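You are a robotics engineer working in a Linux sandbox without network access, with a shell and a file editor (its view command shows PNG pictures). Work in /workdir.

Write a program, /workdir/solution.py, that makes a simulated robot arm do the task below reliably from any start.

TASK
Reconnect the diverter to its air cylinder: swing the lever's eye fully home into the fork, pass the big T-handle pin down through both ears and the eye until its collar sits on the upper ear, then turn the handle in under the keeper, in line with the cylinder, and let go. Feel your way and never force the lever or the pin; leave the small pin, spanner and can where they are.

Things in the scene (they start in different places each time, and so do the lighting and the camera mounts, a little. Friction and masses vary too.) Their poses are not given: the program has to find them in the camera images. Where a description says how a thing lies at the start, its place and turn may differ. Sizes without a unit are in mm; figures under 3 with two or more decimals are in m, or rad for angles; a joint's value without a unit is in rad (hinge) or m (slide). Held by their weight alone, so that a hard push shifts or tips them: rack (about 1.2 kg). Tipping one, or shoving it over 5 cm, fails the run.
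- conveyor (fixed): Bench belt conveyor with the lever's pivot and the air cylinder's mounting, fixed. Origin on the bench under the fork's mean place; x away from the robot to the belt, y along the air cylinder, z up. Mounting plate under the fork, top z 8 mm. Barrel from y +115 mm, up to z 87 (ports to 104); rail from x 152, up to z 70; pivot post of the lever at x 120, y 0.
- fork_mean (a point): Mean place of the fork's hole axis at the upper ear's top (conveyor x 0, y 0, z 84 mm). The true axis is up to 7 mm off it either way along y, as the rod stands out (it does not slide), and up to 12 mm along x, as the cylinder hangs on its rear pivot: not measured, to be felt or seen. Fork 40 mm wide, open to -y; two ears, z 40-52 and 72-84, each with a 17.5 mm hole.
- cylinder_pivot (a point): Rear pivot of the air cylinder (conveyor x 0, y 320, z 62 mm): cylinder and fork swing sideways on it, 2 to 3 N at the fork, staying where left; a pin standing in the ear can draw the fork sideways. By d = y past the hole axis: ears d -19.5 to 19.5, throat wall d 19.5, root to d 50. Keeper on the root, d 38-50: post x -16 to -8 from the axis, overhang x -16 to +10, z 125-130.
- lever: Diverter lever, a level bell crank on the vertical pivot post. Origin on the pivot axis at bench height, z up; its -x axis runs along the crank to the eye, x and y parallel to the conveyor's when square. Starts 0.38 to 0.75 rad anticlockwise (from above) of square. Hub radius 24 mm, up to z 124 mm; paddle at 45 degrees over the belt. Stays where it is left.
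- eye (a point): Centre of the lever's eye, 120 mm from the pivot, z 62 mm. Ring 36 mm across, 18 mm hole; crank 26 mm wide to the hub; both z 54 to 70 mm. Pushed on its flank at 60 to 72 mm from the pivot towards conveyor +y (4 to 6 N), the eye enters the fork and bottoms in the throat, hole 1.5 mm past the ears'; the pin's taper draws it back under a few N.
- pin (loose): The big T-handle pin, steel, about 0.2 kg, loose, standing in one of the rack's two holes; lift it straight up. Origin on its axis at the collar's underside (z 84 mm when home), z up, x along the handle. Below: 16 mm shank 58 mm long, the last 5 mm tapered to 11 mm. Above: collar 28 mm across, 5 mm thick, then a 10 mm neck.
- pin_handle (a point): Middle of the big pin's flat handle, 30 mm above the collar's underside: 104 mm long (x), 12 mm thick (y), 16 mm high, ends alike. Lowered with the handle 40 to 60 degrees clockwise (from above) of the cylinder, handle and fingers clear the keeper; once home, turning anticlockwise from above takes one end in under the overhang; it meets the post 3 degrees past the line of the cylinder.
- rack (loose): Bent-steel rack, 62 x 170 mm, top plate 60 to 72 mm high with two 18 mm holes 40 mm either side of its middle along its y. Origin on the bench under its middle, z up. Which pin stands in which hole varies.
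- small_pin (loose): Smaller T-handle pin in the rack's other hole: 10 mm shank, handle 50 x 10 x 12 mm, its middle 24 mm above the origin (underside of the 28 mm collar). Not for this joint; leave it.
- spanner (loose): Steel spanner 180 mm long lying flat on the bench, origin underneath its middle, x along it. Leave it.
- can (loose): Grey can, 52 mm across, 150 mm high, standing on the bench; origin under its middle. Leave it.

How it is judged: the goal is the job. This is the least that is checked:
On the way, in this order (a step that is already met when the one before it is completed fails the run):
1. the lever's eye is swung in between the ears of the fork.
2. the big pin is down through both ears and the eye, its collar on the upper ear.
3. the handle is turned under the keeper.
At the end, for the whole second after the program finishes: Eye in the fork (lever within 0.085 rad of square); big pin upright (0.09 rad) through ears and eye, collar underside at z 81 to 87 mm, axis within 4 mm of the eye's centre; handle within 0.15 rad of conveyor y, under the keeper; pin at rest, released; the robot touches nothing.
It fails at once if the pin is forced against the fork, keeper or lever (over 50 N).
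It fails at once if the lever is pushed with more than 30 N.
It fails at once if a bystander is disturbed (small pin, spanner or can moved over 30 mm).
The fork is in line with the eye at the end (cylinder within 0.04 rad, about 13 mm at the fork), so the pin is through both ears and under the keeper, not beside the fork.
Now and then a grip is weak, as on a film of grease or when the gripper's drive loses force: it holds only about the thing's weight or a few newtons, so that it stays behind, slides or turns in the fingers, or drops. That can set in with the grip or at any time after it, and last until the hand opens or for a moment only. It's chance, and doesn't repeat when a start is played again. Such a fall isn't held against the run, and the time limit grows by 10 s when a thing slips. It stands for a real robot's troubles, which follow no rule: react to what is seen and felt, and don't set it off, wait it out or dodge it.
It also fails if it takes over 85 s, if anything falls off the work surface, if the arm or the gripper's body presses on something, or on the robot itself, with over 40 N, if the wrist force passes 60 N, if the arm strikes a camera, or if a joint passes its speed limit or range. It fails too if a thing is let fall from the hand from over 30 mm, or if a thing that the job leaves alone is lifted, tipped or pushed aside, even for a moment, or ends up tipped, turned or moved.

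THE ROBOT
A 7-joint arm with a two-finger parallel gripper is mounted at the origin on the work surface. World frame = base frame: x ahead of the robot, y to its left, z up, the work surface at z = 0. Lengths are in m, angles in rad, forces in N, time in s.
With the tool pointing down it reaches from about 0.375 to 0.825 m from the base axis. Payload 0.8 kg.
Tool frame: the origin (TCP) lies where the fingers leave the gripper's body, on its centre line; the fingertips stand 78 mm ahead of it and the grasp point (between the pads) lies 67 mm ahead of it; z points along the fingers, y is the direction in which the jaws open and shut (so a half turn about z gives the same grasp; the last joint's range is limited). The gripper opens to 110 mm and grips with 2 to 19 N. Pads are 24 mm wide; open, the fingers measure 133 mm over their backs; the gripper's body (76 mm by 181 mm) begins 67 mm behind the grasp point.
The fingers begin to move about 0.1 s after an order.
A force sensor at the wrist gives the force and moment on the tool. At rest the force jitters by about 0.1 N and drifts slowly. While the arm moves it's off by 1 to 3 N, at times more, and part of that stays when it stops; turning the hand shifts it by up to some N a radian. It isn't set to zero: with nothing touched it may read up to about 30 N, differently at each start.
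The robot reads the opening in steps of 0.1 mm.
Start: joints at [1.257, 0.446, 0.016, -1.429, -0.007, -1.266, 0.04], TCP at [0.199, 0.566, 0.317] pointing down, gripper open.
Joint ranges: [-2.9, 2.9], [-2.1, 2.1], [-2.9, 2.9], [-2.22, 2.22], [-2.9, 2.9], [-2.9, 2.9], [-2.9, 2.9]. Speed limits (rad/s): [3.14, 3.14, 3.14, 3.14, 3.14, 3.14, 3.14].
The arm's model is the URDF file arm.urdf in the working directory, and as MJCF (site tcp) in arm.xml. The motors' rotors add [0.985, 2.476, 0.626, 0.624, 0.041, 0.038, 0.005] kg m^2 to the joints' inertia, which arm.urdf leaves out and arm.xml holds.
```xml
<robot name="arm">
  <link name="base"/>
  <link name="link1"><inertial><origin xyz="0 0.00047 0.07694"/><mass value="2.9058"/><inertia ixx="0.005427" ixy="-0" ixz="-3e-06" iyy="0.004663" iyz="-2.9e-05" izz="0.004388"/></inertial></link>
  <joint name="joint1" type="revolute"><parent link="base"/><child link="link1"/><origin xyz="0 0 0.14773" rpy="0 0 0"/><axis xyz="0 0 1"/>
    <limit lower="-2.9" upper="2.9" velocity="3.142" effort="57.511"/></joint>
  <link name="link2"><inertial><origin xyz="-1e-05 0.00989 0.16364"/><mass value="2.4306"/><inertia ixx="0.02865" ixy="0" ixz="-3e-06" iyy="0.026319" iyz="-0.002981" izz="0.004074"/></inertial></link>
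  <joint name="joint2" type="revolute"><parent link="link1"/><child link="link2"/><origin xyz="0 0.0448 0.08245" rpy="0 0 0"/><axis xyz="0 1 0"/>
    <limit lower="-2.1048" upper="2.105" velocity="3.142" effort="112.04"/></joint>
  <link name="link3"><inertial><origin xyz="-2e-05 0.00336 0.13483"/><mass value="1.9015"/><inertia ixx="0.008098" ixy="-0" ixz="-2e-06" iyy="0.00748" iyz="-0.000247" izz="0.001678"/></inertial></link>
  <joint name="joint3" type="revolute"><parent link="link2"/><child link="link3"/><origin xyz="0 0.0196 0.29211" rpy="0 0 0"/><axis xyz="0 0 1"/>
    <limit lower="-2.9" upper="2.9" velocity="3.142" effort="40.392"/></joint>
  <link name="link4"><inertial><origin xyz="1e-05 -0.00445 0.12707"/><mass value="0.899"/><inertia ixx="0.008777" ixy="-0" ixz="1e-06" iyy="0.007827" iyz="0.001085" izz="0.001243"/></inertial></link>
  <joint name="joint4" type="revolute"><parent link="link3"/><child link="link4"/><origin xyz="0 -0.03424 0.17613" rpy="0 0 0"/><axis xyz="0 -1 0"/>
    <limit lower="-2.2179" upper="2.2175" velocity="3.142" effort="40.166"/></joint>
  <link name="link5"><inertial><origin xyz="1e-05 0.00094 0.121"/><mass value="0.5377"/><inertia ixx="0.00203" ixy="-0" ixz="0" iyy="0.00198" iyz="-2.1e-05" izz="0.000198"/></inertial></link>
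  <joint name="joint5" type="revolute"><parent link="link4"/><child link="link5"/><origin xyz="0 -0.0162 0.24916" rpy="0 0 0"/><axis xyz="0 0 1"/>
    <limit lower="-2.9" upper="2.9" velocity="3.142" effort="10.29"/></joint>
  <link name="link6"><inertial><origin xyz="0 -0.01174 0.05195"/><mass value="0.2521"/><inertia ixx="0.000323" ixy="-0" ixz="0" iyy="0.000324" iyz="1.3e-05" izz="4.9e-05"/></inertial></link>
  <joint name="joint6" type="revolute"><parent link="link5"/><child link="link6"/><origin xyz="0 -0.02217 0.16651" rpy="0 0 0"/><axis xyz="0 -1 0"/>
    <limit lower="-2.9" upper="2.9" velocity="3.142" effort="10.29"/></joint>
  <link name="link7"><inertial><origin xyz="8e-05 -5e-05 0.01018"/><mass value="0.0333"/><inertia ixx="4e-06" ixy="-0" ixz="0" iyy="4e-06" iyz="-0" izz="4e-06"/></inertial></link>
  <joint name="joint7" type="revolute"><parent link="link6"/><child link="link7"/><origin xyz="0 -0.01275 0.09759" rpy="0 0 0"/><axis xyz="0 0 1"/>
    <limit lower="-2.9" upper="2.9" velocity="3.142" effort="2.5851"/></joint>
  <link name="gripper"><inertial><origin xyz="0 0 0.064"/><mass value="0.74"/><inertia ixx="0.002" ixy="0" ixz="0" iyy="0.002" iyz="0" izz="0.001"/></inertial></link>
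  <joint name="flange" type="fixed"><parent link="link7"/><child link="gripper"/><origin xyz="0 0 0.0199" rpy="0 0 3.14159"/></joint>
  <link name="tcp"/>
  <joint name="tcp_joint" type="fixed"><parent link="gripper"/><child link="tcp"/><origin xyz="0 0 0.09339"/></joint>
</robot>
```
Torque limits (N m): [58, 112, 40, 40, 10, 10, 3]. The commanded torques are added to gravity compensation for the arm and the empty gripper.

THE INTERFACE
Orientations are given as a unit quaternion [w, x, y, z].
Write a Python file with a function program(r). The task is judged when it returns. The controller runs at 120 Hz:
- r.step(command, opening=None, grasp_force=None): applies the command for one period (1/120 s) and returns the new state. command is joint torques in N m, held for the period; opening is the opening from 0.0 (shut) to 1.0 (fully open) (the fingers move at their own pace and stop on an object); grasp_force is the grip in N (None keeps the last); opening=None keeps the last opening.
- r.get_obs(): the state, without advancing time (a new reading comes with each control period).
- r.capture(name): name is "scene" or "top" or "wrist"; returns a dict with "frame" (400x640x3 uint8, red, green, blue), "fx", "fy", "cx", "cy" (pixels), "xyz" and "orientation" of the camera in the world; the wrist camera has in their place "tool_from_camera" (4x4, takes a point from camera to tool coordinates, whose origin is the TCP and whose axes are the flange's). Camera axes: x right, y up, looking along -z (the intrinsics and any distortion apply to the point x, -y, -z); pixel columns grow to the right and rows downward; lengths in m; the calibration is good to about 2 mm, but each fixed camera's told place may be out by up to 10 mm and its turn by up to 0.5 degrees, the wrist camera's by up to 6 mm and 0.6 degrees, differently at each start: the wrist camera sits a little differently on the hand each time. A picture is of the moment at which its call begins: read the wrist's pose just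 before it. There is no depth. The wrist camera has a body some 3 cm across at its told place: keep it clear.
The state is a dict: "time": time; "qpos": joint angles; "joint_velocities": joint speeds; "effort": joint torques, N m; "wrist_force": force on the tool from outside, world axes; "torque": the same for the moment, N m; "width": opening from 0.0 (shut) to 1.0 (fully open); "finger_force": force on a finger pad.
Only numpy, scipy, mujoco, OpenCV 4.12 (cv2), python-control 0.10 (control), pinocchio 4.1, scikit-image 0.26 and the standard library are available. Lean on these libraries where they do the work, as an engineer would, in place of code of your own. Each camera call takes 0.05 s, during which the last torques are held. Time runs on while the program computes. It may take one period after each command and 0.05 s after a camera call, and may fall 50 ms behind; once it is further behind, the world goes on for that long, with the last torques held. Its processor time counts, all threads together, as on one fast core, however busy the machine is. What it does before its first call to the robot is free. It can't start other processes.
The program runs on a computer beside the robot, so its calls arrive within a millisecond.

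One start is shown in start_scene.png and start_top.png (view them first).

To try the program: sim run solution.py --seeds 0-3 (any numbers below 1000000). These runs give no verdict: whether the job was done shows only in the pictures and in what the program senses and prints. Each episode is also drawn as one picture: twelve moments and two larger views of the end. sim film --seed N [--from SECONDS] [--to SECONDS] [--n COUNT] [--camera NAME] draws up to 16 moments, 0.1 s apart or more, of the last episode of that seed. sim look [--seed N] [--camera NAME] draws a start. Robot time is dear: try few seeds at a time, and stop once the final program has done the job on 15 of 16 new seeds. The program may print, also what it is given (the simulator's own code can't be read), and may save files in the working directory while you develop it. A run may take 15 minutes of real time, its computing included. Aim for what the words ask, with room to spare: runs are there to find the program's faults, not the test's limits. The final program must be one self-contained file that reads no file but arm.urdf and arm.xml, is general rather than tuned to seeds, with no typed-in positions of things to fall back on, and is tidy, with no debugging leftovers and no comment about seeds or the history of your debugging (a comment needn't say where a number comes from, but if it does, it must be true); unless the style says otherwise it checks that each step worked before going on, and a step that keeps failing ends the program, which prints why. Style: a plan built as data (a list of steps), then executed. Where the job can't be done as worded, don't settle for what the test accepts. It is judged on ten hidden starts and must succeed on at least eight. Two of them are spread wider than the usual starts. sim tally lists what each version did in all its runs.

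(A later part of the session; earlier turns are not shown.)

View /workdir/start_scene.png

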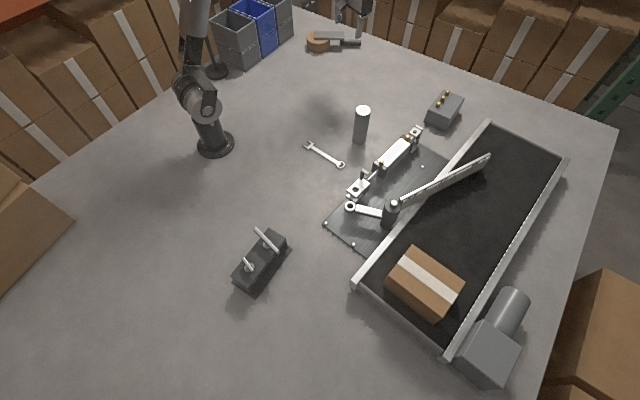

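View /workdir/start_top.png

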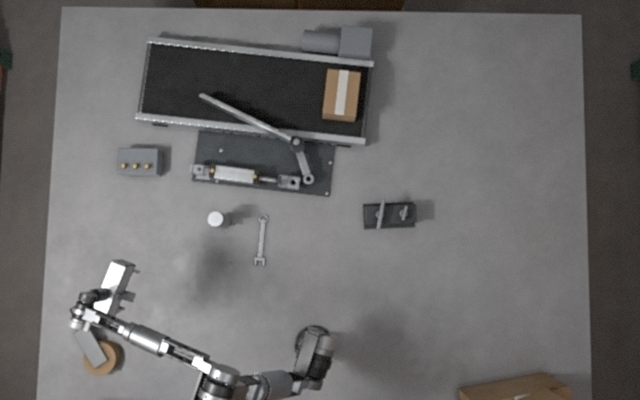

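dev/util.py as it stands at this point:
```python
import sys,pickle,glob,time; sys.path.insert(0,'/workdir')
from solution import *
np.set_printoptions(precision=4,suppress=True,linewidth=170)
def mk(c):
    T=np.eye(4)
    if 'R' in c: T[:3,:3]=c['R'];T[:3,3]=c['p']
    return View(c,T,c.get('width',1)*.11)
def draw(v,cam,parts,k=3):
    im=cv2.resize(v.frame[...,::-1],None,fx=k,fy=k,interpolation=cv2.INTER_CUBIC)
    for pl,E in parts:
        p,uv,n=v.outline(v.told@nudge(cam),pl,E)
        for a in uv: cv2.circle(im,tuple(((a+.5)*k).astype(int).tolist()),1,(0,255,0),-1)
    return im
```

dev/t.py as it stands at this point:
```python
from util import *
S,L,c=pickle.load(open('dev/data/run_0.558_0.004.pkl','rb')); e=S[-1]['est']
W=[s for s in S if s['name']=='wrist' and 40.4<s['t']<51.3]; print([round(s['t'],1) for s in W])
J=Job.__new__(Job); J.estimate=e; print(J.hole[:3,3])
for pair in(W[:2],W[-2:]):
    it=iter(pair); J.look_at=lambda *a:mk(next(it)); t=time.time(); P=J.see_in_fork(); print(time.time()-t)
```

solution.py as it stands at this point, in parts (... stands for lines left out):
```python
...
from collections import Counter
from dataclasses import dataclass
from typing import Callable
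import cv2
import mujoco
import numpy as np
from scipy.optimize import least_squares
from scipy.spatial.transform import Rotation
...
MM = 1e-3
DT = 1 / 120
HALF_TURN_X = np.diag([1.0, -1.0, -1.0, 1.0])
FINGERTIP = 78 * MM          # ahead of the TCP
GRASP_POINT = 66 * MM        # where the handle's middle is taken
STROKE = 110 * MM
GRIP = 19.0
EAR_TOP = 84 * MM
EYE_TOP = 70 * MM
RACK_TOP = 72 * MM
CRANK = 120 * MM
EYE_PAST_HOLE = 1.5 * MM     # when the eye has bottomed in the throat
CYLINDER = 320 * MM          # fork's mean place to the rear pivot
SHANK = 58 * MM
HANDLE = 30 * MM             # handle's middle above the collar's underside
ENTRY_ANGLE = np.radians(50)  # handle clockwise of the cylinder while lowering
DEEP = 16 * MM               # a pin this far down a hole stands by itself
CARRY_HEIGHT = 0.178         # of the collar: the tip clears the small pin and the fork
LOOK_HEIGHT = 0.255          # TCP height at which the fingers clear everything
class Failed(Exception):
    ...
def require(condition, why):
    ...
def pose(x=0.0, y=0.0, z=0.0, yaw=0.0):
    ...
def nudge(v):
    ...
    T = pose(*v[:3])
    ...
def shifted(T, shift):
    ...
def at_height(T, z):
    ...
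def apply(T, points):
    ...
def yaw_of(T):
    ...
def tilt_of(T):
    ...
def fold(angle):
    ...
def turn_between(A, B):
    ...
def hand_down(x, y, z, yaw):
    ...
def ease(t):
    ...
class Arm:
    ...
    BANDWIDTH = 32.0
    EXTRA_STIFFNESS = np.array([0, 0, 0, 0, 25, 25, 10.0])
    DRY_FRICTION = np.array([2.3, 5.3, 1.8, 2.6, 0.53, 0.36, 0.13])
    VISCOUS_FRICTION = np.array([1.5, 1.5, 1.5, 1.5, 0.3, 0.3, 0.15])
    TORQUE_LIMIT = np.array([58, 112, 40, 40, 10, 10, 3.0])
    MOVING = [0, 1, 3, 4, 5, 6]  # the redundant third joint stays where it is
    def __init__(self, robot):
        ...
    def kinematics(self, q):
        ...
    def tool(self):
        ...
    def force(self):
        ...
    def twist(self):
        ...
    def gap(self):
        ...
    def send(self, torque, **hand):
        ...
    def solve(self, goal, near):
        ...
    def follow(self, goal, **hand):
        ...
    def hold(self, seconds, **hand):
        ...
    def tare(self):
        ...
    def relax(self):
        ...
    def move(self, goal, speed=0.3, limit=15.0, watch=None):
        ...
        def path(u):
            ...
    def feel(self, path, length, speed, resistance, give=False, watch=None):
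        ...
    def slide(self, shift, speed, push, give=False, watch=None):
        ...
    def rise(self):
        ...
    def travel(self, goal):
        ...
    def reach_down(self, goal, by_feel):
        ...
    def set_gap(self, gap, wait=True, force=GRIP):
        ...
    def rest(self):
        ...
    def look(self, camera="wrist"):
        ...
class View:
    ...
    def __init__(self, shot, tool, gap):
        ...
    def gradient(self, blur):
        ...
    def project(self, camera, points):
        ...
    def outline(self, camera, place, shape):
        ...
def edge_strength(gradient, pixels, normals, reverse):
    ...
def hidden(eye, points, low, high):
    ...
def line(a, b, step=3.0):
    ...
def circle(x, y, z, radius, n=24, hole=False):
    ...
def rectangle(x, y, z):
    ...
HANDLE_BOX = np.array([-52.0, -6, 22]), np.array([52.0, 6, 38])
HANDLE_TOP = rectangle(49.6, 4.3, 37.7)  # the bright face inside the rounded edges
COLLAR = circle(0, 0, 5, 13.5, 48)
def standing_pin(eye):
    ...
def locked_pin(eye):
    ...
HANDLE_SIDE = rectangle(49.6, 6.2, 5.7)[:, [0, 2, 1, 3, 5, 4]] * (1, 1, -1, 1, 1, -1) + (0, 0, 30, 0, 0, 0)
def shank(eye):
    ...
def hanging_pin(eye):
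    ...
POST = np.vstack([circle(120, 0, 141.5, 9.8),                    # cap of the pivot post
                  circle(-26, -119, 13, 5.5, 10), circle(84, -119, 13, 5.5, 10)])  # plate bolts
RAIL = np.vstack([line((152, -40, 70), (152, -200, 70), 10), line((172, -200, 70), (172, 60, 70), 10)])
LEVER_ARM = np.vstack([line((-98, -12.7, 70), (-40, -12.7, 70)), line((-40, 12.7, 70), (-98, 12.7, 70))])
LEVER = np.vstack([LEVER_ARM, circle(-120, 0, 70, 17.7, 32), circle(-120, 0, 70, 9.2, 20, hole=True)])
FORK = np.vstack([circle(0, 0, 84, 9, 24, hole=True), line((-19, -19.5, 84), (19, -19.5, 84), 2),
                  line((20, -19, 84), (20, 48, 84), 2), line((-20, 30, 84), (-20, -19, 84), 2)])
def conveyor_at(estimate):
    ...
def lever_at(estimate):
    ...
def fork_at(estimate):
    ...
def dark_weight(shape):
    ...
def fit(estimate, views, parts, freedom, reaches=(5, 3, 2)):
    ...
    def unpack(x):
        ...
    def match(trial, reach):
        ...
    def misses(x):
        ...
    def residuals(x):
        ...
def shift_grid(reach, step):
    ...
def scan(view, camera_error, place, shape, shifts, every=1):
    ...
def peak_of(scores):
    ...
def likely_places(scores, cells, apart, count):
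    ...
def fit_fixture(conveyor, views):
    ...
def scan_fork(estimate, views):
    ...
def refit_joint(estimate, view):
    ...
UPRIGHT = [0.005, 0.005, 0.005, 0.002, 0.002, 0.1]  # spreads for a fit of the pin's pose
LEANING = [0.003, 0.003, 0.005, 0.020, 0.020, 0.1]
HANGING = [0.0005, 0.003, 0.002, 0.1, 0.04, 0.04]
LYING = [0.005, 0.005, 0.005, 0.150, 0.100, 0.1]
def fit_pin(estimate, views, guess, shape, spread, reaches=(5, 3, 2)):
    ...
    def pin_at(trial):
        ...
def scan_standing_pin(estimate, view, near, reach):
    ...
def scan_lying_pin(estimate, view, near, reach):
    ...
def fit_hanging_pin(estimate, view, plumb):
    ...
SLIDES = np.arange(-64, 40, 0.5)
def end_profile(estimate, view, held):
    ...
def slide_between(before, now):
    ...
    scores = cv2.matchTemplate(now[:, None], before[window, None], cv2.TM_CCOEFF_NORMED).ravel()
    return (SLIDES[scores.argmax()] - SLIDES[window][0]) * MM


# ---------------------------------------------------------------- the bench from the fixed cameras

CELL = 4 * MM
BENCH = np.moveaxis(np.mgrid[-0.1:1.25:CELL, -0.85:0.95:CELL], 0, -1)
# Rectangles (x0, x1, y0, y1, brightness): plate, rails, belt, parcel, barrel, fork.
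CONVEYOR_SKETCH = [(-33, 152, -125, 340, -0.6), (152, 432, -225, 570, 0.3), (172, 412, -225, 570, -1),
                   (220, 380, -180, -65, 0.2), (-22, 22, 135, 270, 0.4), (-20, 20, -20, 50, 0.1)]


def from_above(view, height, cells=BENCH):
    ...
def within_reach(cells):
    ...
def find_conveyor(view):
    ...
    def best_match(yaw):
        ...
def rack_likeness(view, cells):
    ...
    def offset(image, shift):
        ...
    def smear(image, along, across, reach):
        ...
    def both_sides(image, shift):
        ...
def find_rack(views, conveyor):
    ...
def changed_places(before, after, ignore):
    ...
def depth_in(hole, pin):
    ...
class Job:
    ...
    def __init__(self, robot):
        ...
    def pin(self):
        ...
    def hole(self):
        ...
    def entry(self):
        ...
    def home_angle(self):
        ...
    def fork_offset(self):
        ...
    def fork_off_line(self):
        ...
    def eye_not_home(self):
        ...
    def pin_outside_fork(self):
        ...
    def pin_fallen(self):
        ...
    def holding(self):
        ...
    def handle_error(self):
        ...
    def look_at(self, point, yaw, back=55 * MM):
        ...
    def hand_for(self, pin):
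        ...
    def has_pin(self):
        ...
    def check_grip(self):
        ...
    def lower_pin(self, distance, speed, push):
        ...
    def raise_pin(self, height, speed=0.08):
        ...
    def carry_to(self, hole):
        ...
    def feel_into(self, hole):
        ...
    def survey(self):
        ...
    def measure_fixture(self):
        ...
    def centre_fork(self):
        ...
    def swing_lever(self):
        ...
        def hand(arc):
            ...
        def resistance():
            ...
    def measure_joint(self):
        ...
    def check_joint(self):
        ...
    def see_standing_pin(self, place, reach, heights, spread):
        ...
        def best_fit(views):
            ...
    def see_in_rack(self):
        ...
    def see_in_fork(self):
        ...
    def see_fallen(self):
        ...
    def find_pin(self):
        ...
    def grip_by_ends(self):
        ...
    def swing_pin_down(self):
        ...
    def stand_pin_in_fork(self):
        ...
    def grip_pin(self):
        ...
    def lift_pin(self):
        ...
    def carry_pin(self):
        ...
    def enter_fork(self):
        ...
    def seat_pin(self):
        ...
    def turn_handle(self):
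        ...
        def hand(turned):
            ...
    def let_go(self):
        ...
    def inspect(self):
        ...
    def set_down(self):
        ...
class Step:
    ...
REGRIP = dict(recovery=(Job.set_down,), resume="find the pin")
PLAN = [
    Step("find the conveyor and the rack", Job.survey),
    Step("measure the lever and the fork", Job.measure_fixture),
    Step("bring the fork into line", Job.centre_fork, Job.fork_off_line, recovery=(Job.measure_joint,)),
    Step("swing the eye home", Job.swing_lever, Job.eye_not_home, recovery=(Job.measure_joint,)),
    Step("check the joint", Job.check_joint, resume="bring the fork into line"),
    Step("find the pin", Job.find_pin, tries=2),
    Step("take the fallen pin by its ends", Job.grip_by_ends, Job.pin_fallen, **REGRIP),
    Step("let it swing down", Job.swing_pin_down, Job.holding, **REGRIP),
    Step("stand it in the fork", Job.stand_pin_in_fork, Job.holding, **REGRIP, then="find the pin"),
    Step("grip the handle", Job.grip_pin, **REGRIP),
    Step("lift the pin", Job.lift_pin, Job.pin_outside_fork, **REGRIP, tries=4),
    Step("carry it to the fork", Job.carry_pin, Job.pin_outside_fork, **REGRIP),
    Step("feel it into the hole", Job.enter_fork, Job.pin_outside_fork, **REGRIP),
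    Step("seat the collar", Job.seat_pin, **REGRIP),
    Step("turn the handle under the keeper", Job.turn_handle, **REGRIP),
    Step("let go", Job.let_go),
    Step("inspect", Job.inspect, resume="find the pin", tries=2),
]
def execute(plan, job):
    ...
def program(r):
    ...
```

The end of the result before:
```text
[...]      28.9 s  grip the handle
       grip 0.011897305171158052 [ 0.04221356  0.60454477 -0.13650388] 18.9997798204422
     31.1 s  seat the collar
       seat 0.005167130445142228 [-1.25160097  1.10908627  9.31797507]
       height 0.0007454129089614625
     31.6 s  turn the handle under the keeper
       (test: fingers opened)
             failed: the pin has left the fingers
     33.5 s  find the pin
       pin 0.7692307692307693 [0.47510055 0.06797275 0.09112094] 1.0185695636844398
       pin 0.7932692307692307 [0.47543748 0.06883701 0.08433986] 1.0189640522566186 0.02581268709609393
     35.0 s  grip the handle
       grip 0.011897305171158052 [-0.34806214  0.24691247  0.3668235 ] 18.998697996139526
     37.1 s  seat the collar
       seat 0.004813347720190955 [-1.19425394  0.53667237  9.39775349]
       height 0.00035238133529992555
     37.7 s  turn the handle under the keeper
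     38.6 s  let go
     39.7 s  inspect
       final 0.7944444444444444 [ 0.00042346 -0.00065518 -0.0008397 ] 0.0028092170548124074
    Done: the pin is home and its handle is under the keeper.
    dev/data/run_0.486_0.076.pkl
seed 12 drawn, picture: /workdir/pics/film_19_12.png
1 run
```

```bash
cd /workdir; python - <<'E'
s=open('solution.py').read()
s=s.replace("np.mgrid[-0.1:1.25:CELL","np.mgrid[-0.1:1.4:CELL")
open('solution.py','w').write(s)
E
cat > dev/t.py <<'E'
from util import *
import io,contextlib
for f in sorted(glob.glob('dev/data/run_*')):
    S,L,c=pickle.load(open(f,'rb')); e=S[-1]['est']
    if len(S)<7: continue
    V=[mk(s) for s in S[:6]]; c=find_conveyor(V[0]); R=find_rack(V[:2],c)
    P=[s['pin'] for s in S if s['pin'] is not None][0]
    home=fork_at(e)@pose(z=EAR_TOP,yaw=np.pi/2); v=V[5]
    q=fit_pin(e,[v],home,locked_pin,UPRIGHT)[1]
    q2=max(fit_pin(e,[v],scan_standing_pin(e,v,np.r_[home[:2,3],z],.01),standing_pin,LEANING)[1] for z in EAR_TOP+np.arange(0,43,7)*MM)
    q3=fit_pin(e,[v],scan_standing_pin(e,v,np.r_[home[:2,3],.072],.075),standing_pin,UPRIGHT)[1]
    fq=fit(e,V[2:5],[(fork_at,FORK)],dict(fork=[.01,.01]),(2,))[1]
    q4=fit(e,[v],[(lever_at,LEVER_ARM),(fork_at,FORK)],dict(lever=[0.05], fork=[0.005, 0.005]),(2,))[1]
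    print(f[13:-4],(np.array(c)-e['conveyor']).round(3),'rack',np.linalg.norm(R[0]-P[:2,3]).round(3),'empty',np.round([q,q2,q3],2),'joint',q4.round(2))
E
python dev/t.py; cat solution.py | sed -n '/^# -* the job/,$p'
```

```text
0.480_-0.064 [ 0.021 -0.008 -0.005] rack 0.037 empty [0.31 0.3  0.39] joint [0.97 0.65]
0.486_0.076 [ 0.01   0.004 -0.015] rack 0.037 empty [0.26 0.27 0.36] joint [1.   0.68]
0.492_0.007 [ 0.007 -0.009 -0.001] rack 0.039 empty [0.44 0.35 0.43] joint [1.   0.78]
0.493_0.047 [ 0.019 -0.007 -0.002] rack 0.043 empty [0.49 0.29 0.4 ] joint [0.97 0.86]
0.496_0.022 [ 0.01  -0.021 -0.002] rack 0.041 empty [0.35 0.31 0.33] joint [1.   0.66]
0.505_0.042 [-0.003 -0.005 -0.003] rack 0.032 empty [0.43 0.39 0.43] joint [0.97 0.87]
0.508_0.053 [ 0.006 -0.011  0.003] rack 0.036 empty [0.35 0.33 0.53] joint [1.   0.99]
0.509_0.126 [-0.002  0.011 -0.001] rack 0.049 empty [0.37 0.29 0.53] joint [1.   0.86]
0.521_-0.079 [ 0.007 -0.018 -0.001] rack 0.046 empty [0.33 0.28 0.48] joint [0.97 0.73]
0.527_-0.003 [-0.003 -0.006 -0.017] rack 0.037 empty [0.3  0.29 0.5 ] joint [0.82 0.82]
0.537_-0.003 [ 0.012 -0.004 -0.019] rack 0.039 empty [0.38 0.32 0.37] joint [1.   0.81]
0.558_0.004 [ 0.003 -0.006 -0.013] rack 0.049 empty [0.38 0.33 0.36] joint [1.   0.79]
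# ---------------------------------------------------------------- the job

def depth_in(hole, pin):
    """How far the pin's tip is down a hole; zero if it is elsewhere."""
    if pin is None or tilt_of(pin) > 0.35:
        return 0.0
    tip = apply(pin, (0, 0, -SHANK)) - hole[:3, 3]
    return max(-tip[2], 0.0) if np.linalg.norm(tip[:2]) < 15 * MM else 0.0


class Job:
    """What is known about the scene, and the actions that the plan is made of."""

    def __init__(self, robot):
        self.arm = Arm(robot)
        self.conveyor = None     # rough pose, from the top camera
        self.rack_places = []
        self.estimate = None
        self.rack_hole = None    # the pin's pose as it stood in the rack
        self.seen = None         # the pin's pose when it was last out of the hand
        self.held = None         # the pin in the tool frame while it is gripped
        self.grip_width = None
        self.bench = None        # the scene camera's picture before the pin was touched
        self.profile = None      # end_profile() of the fresh grip

    # What is known

    @property
    def pin(self):
        return self.seen if self.held is None else self.arm.tool() @ self.held

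    @property
    def hole(self):
        return fork_at(self.estimate) @ pose(z=EAR_TOP)

    @property
    def entry(self):
        """The pin at home, its handle clear of the keeper."""
        return self.hole @ pose(yaw=np.pi / 2 - ENTRY_ANGLE)

    def home_angle(self):
        return -np.arcsin((self.estimate["fork"][1] + EYE_PAST_HOLE) / CRANK)

    def fork_offset(self):
        """How far the fork hangs to the side of the eye's arc."""
        return self.estimate["fork"][0] - CRANK * (1 - np.cos(self.home_angle()))

    def fork_off_line(self):
        return abs(self.fork_offset()) > 1.6 * MM

    def eye_not_home(self):
        return (self.estimate["lever"][0] - self.home_angle()) * CRANK > 2 * MM

    def pin_outside_fork(self):
        return depth_in(self.hole, self.pin) < 8 * MM

    def pin_fallen(self):
        return tilt_of(self.seen) > 1

    def holding(self):
        return self.held is not None

    def handle_error(self):
        """How far anticlockwise the handle has yet to turn."""
        return fold(yaw_of(self.hole) + np.pi / 2 - yaw_of(self.pin))

    # Looking and feeling

    def look_at(self, point, yaw, back=55 * MM):
        """A wrist picture with the TCP `back` behind the point, which clears it of the fingers."""
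        x, y, _ = apply(pose(*point[:2], 0, yaw), (-back, 0, 0))
        scale = np.clip(np.hypot(x, y), 0.36, 0.8) / np.hypot(x, y)  # stay within the arm's reach
        self.arm.travel(hand_down(x * scale, y * scale, LOOK_HEIGHT, yaw))
        return self.arm.look()

    def hand_for(self, pin):
        return pin @ np.linalg.inv(self.held)

    def has_pin(self):
        return abs(self.arm.gap - self.grip_width) < 4 * MM

    def check_grip(self):
        require(self.has_pin(), "the pin has left the fingers")

    def lower_pin(self, distance, speed, push):
        return self.arm.slide((0, 0, -distance), speed, push, True, self.check_grip)

    def raise_pin(self, height, speed=0.08):
        """Draw the pin straight up until its collar is at a height."""
        rise = max(height - self.pin[2, 3], 0)
        left = self.arm.slide((0, 0, rise), speed, 16, True, self.check_grip)
        require(left < 2 * MM, "the pin sticks in its hole")

    def carry_to(self, hole):
        self.raise_pin(CARRY_HEIGHT, 0.12)
        self.arm.move(self.hand_for(at_height(hole, CARRY_HEIGHT)), watch=self.check_grip)

    def feel_into(self, hole):
        """Lower the pin well into a hole. If its tip is stopped, the pin may have turned in
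        the fingers, so try to either side along the jaws."""
        for aside in np.array([0, 5, -5, 10, -10]) * MM:
            above = self.hand_for(at_height(hole, self.pin[2, 3]))
            self.arm.move(shifted(above, aside * self.arm.goal[:3, 0]), watch=self.check_grip)
            self.arm.tare()
            self.lower_pin(self.pin[2, 3] - hole[2, 3] - 20 * MM, 0.045, 12)
            print("   depth", depth_in(hole, self.pin), self.arm.force)
            if depth_in(hole, self.pin) > DEEP:
                return
            self.raise_pin(self.pin[2, 3] + 22 * MM)
        raise Failed("the pin's tip does not go down the hole")

    # Actions

    def survey(self):
        views = [self.arm.look("top"), self.arm.look("scene")]
        self.conveyor = find_conveyor(views[0])
        self.rack_places = find_rack(views, self.conveyor)

    def measure_fixture(self):
        x, y, yaw = self.conveyor
        middle = apply(pose(x, y, 0, yaw), (45 * MM, -20 * MM, 0))
        turns = np.array([1.45, 0, -1.45])
        if yaw_of(self.arm.goal) < yaw:  # a second try goes back the other way, from other angles
            turns = np.array([-1.1, 0.4, 1.7])
        views = [self.look_at(middle, yaw + turn, 35 * MM) for turn in turns]
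        self.estimate = fit_fixture(self.conveyor, views)
        print("  ", {k: v.round(4).tolist() for k, v in self.estimate.items()})

    def centre_fork(self):
        """Close the jaws on the upper ear, which swings the fork onto the eye's arc."""
        arm, offset = self.arm, self.fork_offset()
        x, y = self.estimate["fork"] - (offset, 0)
        grip = conveyor_at(self.estimate) @ hand_down(x, y + 8 * MM, EYE_TOP + 5 * MM + FINGERTIP, -np.pi / 2)
        arm.set_gap(54 * MM + 2 * abs(offset), wait=False)
        arm.reach_down(grip, 15 * MM)
        arm.set_gap(30 * MM, force=12)
        arm.hold(0.25)
        width = arm.gap
        arm.set_gap(56 * MM)
        require(abs(width - 40 * MM) < 2.5 * MM, "the jaws did not close on the fork")
        self.estimate["fork"] = np.array([x, y])

    def swing_lever(self):
        """Push the crank's flank with the shut fingers until the eye bottoms in the throat."""
        arm, radius = self.arm, 68 * MM
        start = self.estimate["lever"][0] + 8 * MM / radius

        def hand(arc):
            lever = lever_at({**self.estimate, "lever": [start - arc / radius]})
            return lever @ hand_down(-radius, -23 * MM, 60 * MM + FINGERTIP, 0)

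        def resistance():
            return arm.force @ arm.goal[:3, 1] / 13

        arm.rise()
        arm.set_gap(0, wait=False)
        arm.reach_down(hand(0), 18 * MM)
        home = (start - self.home_angle()) * radius
        gone = arm.feel(hand, max(home - 4 * MM, 0), 0.04, resistance)
        gone += arm.feel(lambda arc: hand(gone + arc), home - gone + 12 * MM, 0.018, resistance)
        print("   lever", gone - home, arm.force)
        arm.move(hand(gone - 8 * MM), limit=25)

    def measure_joint(self):
        self.arm.rise()
        self.arm.set_gap(STROKE, wait=False)
        view = self.look_at(apply(self.hole, (15 * MM, 0, 0)), yaw_of(self.hole))
        self.estimate = refit_joint(self.estimate, view)
        print("   short", (self.estimate["lever"][0] - self.home_angle()) * CRANK, self.fork_offset())

    def check_joint(self):
        self.measure_joint()
        require(not self.eye_not_home(), "the eye is not home in the fork")
        require(not self.fork_off_line(), "the fork is not in line with the eye")
        self.arm.set_gap(STROKE)
        self.bench = self.arm.look("scene")

    def see_standing_pin(self, place, reach, heights, spread):
        """The pin's pose if it stands near a place at about one of the heights, else None."""
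        def best_fit(views):
            return max((fit_pin(self.estimate, views, guess, standing_pin, spread) for guess in guesses),
                       key=lambda result: result[1])

        first = self.look_at(place, np.arctan2(place[1], place[0]) / 2 + 0.3, 70 * MM)
        guesses = [scan_standing_pin(self.estimate, first, np.r_[place, z], reach) for z in heights]
        pin, found = best_fit([first])
        print("   pin", found, pin[:3, 3], yaw_of(pin))
        if found < 0.5:
            return None
        pin, found = best_fit([first, self.look_at(pin[:3, 3], yaw_of(pin), 0)])
        print("   pin", found, pin[:3, 3], yaw_of(pin), tilt_of(pin))
        return pin if found > 0.5 else None

    def see_in_rack(self):
        for place in self.rack_places:
            pin = self.see_standing_pin(place, 75 * MM, [RACK_TOP], UPRIGHT)
            if pin is not None:
                self.rack_hole, self.rack_places = pin, [place]
                return pin
        return None

    def see_in_fork(self):
        heights = EAR_TOP + np.arange(0, 43, 7) * MM
        pin = self.see_standing_pin(self.hole[:2, 3], 10 * MM, heights, LEANING)
        return pin if depth_in(self.hole, pin) else None

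    def see_fallen(self):
        self.arm.travel(self.bench.tool)
        handle = apply(self.rack_hole, (0, 0, HANDLE))
        for place in changed_places(self.bench, self.arm.look("scene"), handle):
            first = self.look_at(place, 0, 80 * MM)
            pin = scan_lying_pin(self.estimate, first, place, 60 * MM)
            handle, yaw = apply(pin, (0, 0, HANDLE)), fold(yaw_of(pin) + np.pi / 2)
            views = [first] + [self.look_at(handle, yaw, back) for back in (110 * MM, 20 * MM)]
            pin, found = fit_pin(self.estimate, views, pin, HANDLE_SIDE, LYING)
            print("   lying", place, found, apply(pin, (0, 0, HANDLE)), pin[2, :3])
            if found > 0.6:
                return pin
        return None

    def find_pin(self):
        """Look first where the pin was left; once it has been lifted it may be anywhere."""
        self.arm.set_gap(STROKE, wait=False)
        if self.seen is None:
            searches = [self.see_in_rack]
        elif np.linalg.norm((self.seen - self.hole)[:2, 3]) < 20 * MM:
            searches = [self.see_in_fork, self.see_fallen]
        elif np.linalg.norm((self.seen - self.rack_hole)[:2, 3]) < 20 * MM:
            searches = [self.see_in_rack, self.see_fallen]
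        else:
            searches = [self.see_fallen]
        for search in searches:
            pin = search()
            if pin is not None:
                self.seen = pin
                return
        raise Failed("the pin is not to be seen")

    def grip_by_ends(self):
        """Close the jaws lightly on the ends of a lying handle, the camera on the tip's side if possible."""
        arm, pin = self.arm, self.seen
        across = pin[:3, 0]
        ahead = np.cross(across, (0, 0, -1))
        ahead /= np.linalg.norm(ahead)
        grasp = pose(*apply(pin, (0, 0, HANDLE)))
        grasp[:3, :3] = np.c_[ahead, across, np.cross(ahead, across)]
        too_far_round = abs(yaw_of(grasp) - np.arctan2(grasp[1, 3], grasp[0, 3])) > 2.6
        grasp = grasp @ pose(z=8 * MM - FINGERTIP, yaw=np.pi * too_far_round)
        rack = apply(np.linalg.inv(grasp), (*self.rack_places[0], RACK_TOP))
        require(abs(rack[0]) > 95 * MM or abs(rack[1]) > 150 * MM, "the pin lies too near the rack")
        arm.travel(hand_down(*grasp[:3, 3], (yaw_of(arm.goal) + yaw_of(grasp)) / 2))
        arm.travel(grasp)
        arm.move(shifted(grasp, (0, 0, 70 * MM)), 0.15, limit=8)
        arm.tare()
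        require(arm.slide((0, 0, -70 * MM), 0.05, 5) < 7 * MM, "there is no room for the hand beside the pin")
        arm.move(shifted(arm.goal, (0, 0, MM)))
        arm.set_gap(90 * MM, force=2.5)
        pivot = apply(np.linalg.inv(arm.tool()) @ pin, (0, 0, HANDLE))
        self.held = pose(pivot[0], 0, pivot[2], np.pi / 2) @ HALF_TURN_X @ pose(z=-HANDLE)
        self.grip_width = 104 * MM
        print("   ends", pivot, arm.gap, arm.force)
        self.check_grip()

    def swing_pin_down(self):
        """Lift, so that the pin turns down in the light grip, then hold it firmly and see how it hangs."""
        self.arm.slide((0, 0, 95 * MM), 0.07, 10, watch=self.check_grip)
        self.arm.set_gap(90 * MM)
        self.check_grip()
        pin, found = fit_hanging_pin(self.estimate, self.arm.look(), self.pin)
        self.held = np.linalg.inv(self.arm.tool()) @ pin
        print("   swing", found, self.held[:3, 2:].T)
        require(found > 0.25, "the pin is not to be seen in the hand")

    def stand_pin_in_fork(self):
        arm = self.arm
        entry = min(self.entry, self.entry @ pose(yaw=np.pi),
                    key=lambda pin: abs(yaw_of(self.hand_for(pin)) - yaw_of(arm.goal)))
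        self.carry_to(entry)
        self.feel_into(entry)
        inside = arm.goal
        left = arm.slide(8 * MM * self.hole[:3, 1], 0.015, 3.5)
        arm.move(inside)
        print("   probe", left)
        require(left > MM, "the pin went down beside the fork")
        self.set_down()

    def grip_pin(self):
        arm, pin = self.arm, self.seen
        arm.set_gap(36 * MM, wait=False)
        arm.reach_down(hand_down(*apply(pin, (0, 0, HANDLE)) + (0, 0, GRASP_POINT), yaw_of(pin)), 28 * MM)
        arm.set_gap(0)
        self.grip_width = 12 * MM
        pitch = -np.arcsin(pin[2, 0])
        self.held = pose(z=GRASP_POINT) @ HALF_TURN_X @ nudge((0, 0, 0, 0, pitch, 0)) @ pose(z=-HANDLE)
        self.check_grip()
        self.profile = end_profile(self.estimate, arm.look(), self.held)
        print("   grip", arm.gap, arm.force, arm.obs["finger_force"])

    def lift_pin(self):
        """Draw the pin half way up, and make sure that it comes along."""
        self.raise_pin(self.rack_hole[2, 3] + 35 * MM)
        slide = slide_between(self.profile, end_profile(self.estimate, self.arm.look(), self.held))
        print("   slide", slide)
        require(abs(slide) < 2.5 * MM, f"the pin has slid {slide / MM:+.0f} mm in the fingers")
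        require(self.arm.obs["finger_force"] > 0.7 * GRIP, "the grip has gone weak")

    def carry_pin(self):
        self.carry_to(self.entry)

    def enter_fork(self):
        self.feel_into(self.entry)

    def seat_pin(self):
        """Feel down until the collar sits on the upper ear."""
        arm, height = self.arm, self.pin[2, 3] - EAR_TOP
        if height > 4 * MM:
            if tilt_of(self.pin) > 0.02 or abs(self.handle_error() - ENTRY_ANGLE) > 0.1:
                arm.move(self.hand_for(self.entry @ pose(z=height)), 0.02, watch=self.check_grip)
            self.lower_pin(height - 4 * MM, 0.035, 12)
        left = self.lower_pin(min(height, 4 * MM) + 5 * MM, 0.012, 8)
        print("   seat", left, arm.force)
        height = self.pin[2, 3] - EAR_TOP
        print("   height", height)
        require(left > MM, "the fingers slide down the handle")
        require(height < 2.8 * MM, f"the hand stopped {height / MM:.0f} mm too high")
        arm.move(shifted(arm.goal, (0, 0, 0.7 * MM)))

    def turn_handle(self):
        arm, start, axis = self.arm, self.arm.goal, pose(*self.pin[:3, 3])
        angle, twist = self.handle_error(), arm.twist
        sense = np.sign(angle)

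        def hand(turned):
            return axis @ pose(yaw=sense * turned) @ np.linalg.inv(axis) @ start

        arm.feel(hand, abs(angle), 0.6, lambda: -sense * (arm.twist - twist) / 0.6, True, self.check_grip)
        arm.hold(0.15)
        require(abs(self.handle_error()) < 0.06, "the handle would not turn under the keeper")

    def let_go(self):
        self.seen, self.held = self.pin, None
        self.arm.set_gap(min(self.grip_width + 24 * MM, STROKE))
        self.arm.rise()

    def inspect(self):
        """From above: the pin is at home with one end of the handle under the keeper."""
        home = self.hole @ pose(yaw=np.pi / 2)
        views = [self.look_at(home[:3, 3], yaw_of(home), back) for back in (10 * MM, 100 * MM)]
        self.seen, found = fit_pin(self.estimate, views, home, locked_pin, UPRIGHT)
        offset = self.seen[:3, 3] - home[:3, 3]
        print("   final", found, offset, self.handle_error())
        require(found > 0.5 and np.linalg.norm(offset[:2]) < 3.5 * MM and abs(offset[2]) < 3 * MM,
                "the pin is not seen at home in the fork")
        require(abs(self.handle_error()) < 0.08, "the handle is not in line with the cylinder")

    def set_down(self):
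        """Free the hand: leave the pin in the hole it is in, or take it back to the rack."""
        if self.held is None:
            return
        if self.has_pin():
            hole = self.hole if depth_in(self.hole, self.pin) > DEEP else self.rack_hole
            try:
                if not depth_in(hole, self.pin):
                    self.carry_to(hole)
                    self.feel_into(hole)
                self.lower_pin(max(self.pin[2, 3] - hole[2, 3], 0), 0.04, 8)
            except Failed:
                if self.has_pin():
                    raise
        self.let_go()


@dataclass
class Step:
    name: str
    action: Callable
    needed: Callable = lambda job: True
    recovery: tuple = ()   # actions to take when it fails,
    resume: str = ""       # and the step to go on from then (itself unless named)
    tries: int = 3
    then: str = ""         # the step to go on from when it has worked (the next unless named)


REGRIP = dict(recovery=(Job.set_down,), resume="find the pin")
PLAN = [
    Step("find the conveyor and the rack", Job.survey),
    Step("measure the lever and the fork", Job.measure_fixture),
    Step("bring the fork into line", Job.centre_fork, Job.fork_off_line, recovery=(Job.measure_joint,)),
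    Step("swing the eye home", Job.swing_lever, Job.eye_not_home, recovery=(Job.measure_joint,)),
    Step("check the joint", Job.check_joint, resume="bring the fork into line"),
    Step("find the pin", Job.find_pin, tries=2),
    Step("take the fallen pin by its ends", Job.grip_by_ends, Job.pin_fallen, **REGRIP),
    Step("let it swing down", Job.swing_pin_down, Job.holding, **REGRIP),
    Step("stand it in the fork", Job.stand_pin_in_fork, Job.holding, **REGRIP, then="find the pin"),
    Step("grip the handle", Job.grip_pin, **REGRIP),
    Step("lift the pin", Job.lift_pin, Job.pin_outside_fork, **REGRIP, tries=4),
    Step("carry it to the fork", Job.carry_pin, Job.pin_outside_fork, **REGRIP),
    Step("feel it into the hole", Job.enter_fork, Job.pin_outside_fork, **REGRIP),
    Step("seat the collar", Job.seat_pin, **REGRIP),
    Step("turn the handle under the keeper", Job.turn_handle, **REGRIP),
    Step("let go", Job.let_go),
    Step("inspect", Job.inspect, resume="find the pin", tries=2),
]


def execute(plan, job):
    names, failures, index = [step.name for step in plan], Counter(), 0
    while index < len(plan):
        step = plan[index]
        try:
            index += 1
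            if step.needed(job):
                print(f"{job.arm.obs['time']:5.1f} s  {step.name}")
                step.action(job)
                index = names.index(step.then) if step.then else index
        except Failed as why:
            print(f"         failed: {why}")
            failures[step.name] += 1
            require(failures[step.name] < step.tries, f"'{step.name}' keeps failing: {why}")
            for action in step.recovery:
                action(job)
            index = names.index(step.resume or step.name)


def program(r):
    job = Job(r)
    try:
        execute(PLAN, job)
        print("Done: the pin is home and its handle is under the keeper.")
    except Failed as why:
        print(f"Stopped: {why}.")
    job.arm.rest()
Traceback (most recent call last):
  File "/workdir/dev/t.py", line 9, in <module>
    q=fit_pin(e,[v],home,locked_pin,UPRIGHT)[1]
      ~~~~~~~^^^^^^^^^^^^^^^^^^^^^^^^^^^^^^^
  File "/workdir/solution.py", line 595, in fit_pin
    estimate, found = fit(dict(estimate, pin=np.zeros(6)), views, [(pin_at, shape)],
                      ~~~^^^^^^^^^^^^^^^^^^^^^^^^^^^^^^^^^^^^^^^^^^^^^^^^^^^^^^^^^^^
  File "/workdir/solution.py", line 499, in fit
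    matches, scale = match(unpack(x), reach), reach / 4
                     ~~~~~^^^^^^^^^^^^^^^^^^
  File "/workdir/solution.py", line 483, in match
    require(matches, "the part is out of the picture")
    ~~~~~~~^^^^^^^^^^^^^^^^^^^^^^^^^^^^^^^^^^^^^^^^^^^
  File "/workdir/solution.py", line 50, in require
    raise Failed(why)
solution.Failed: the part is out of the picture
```

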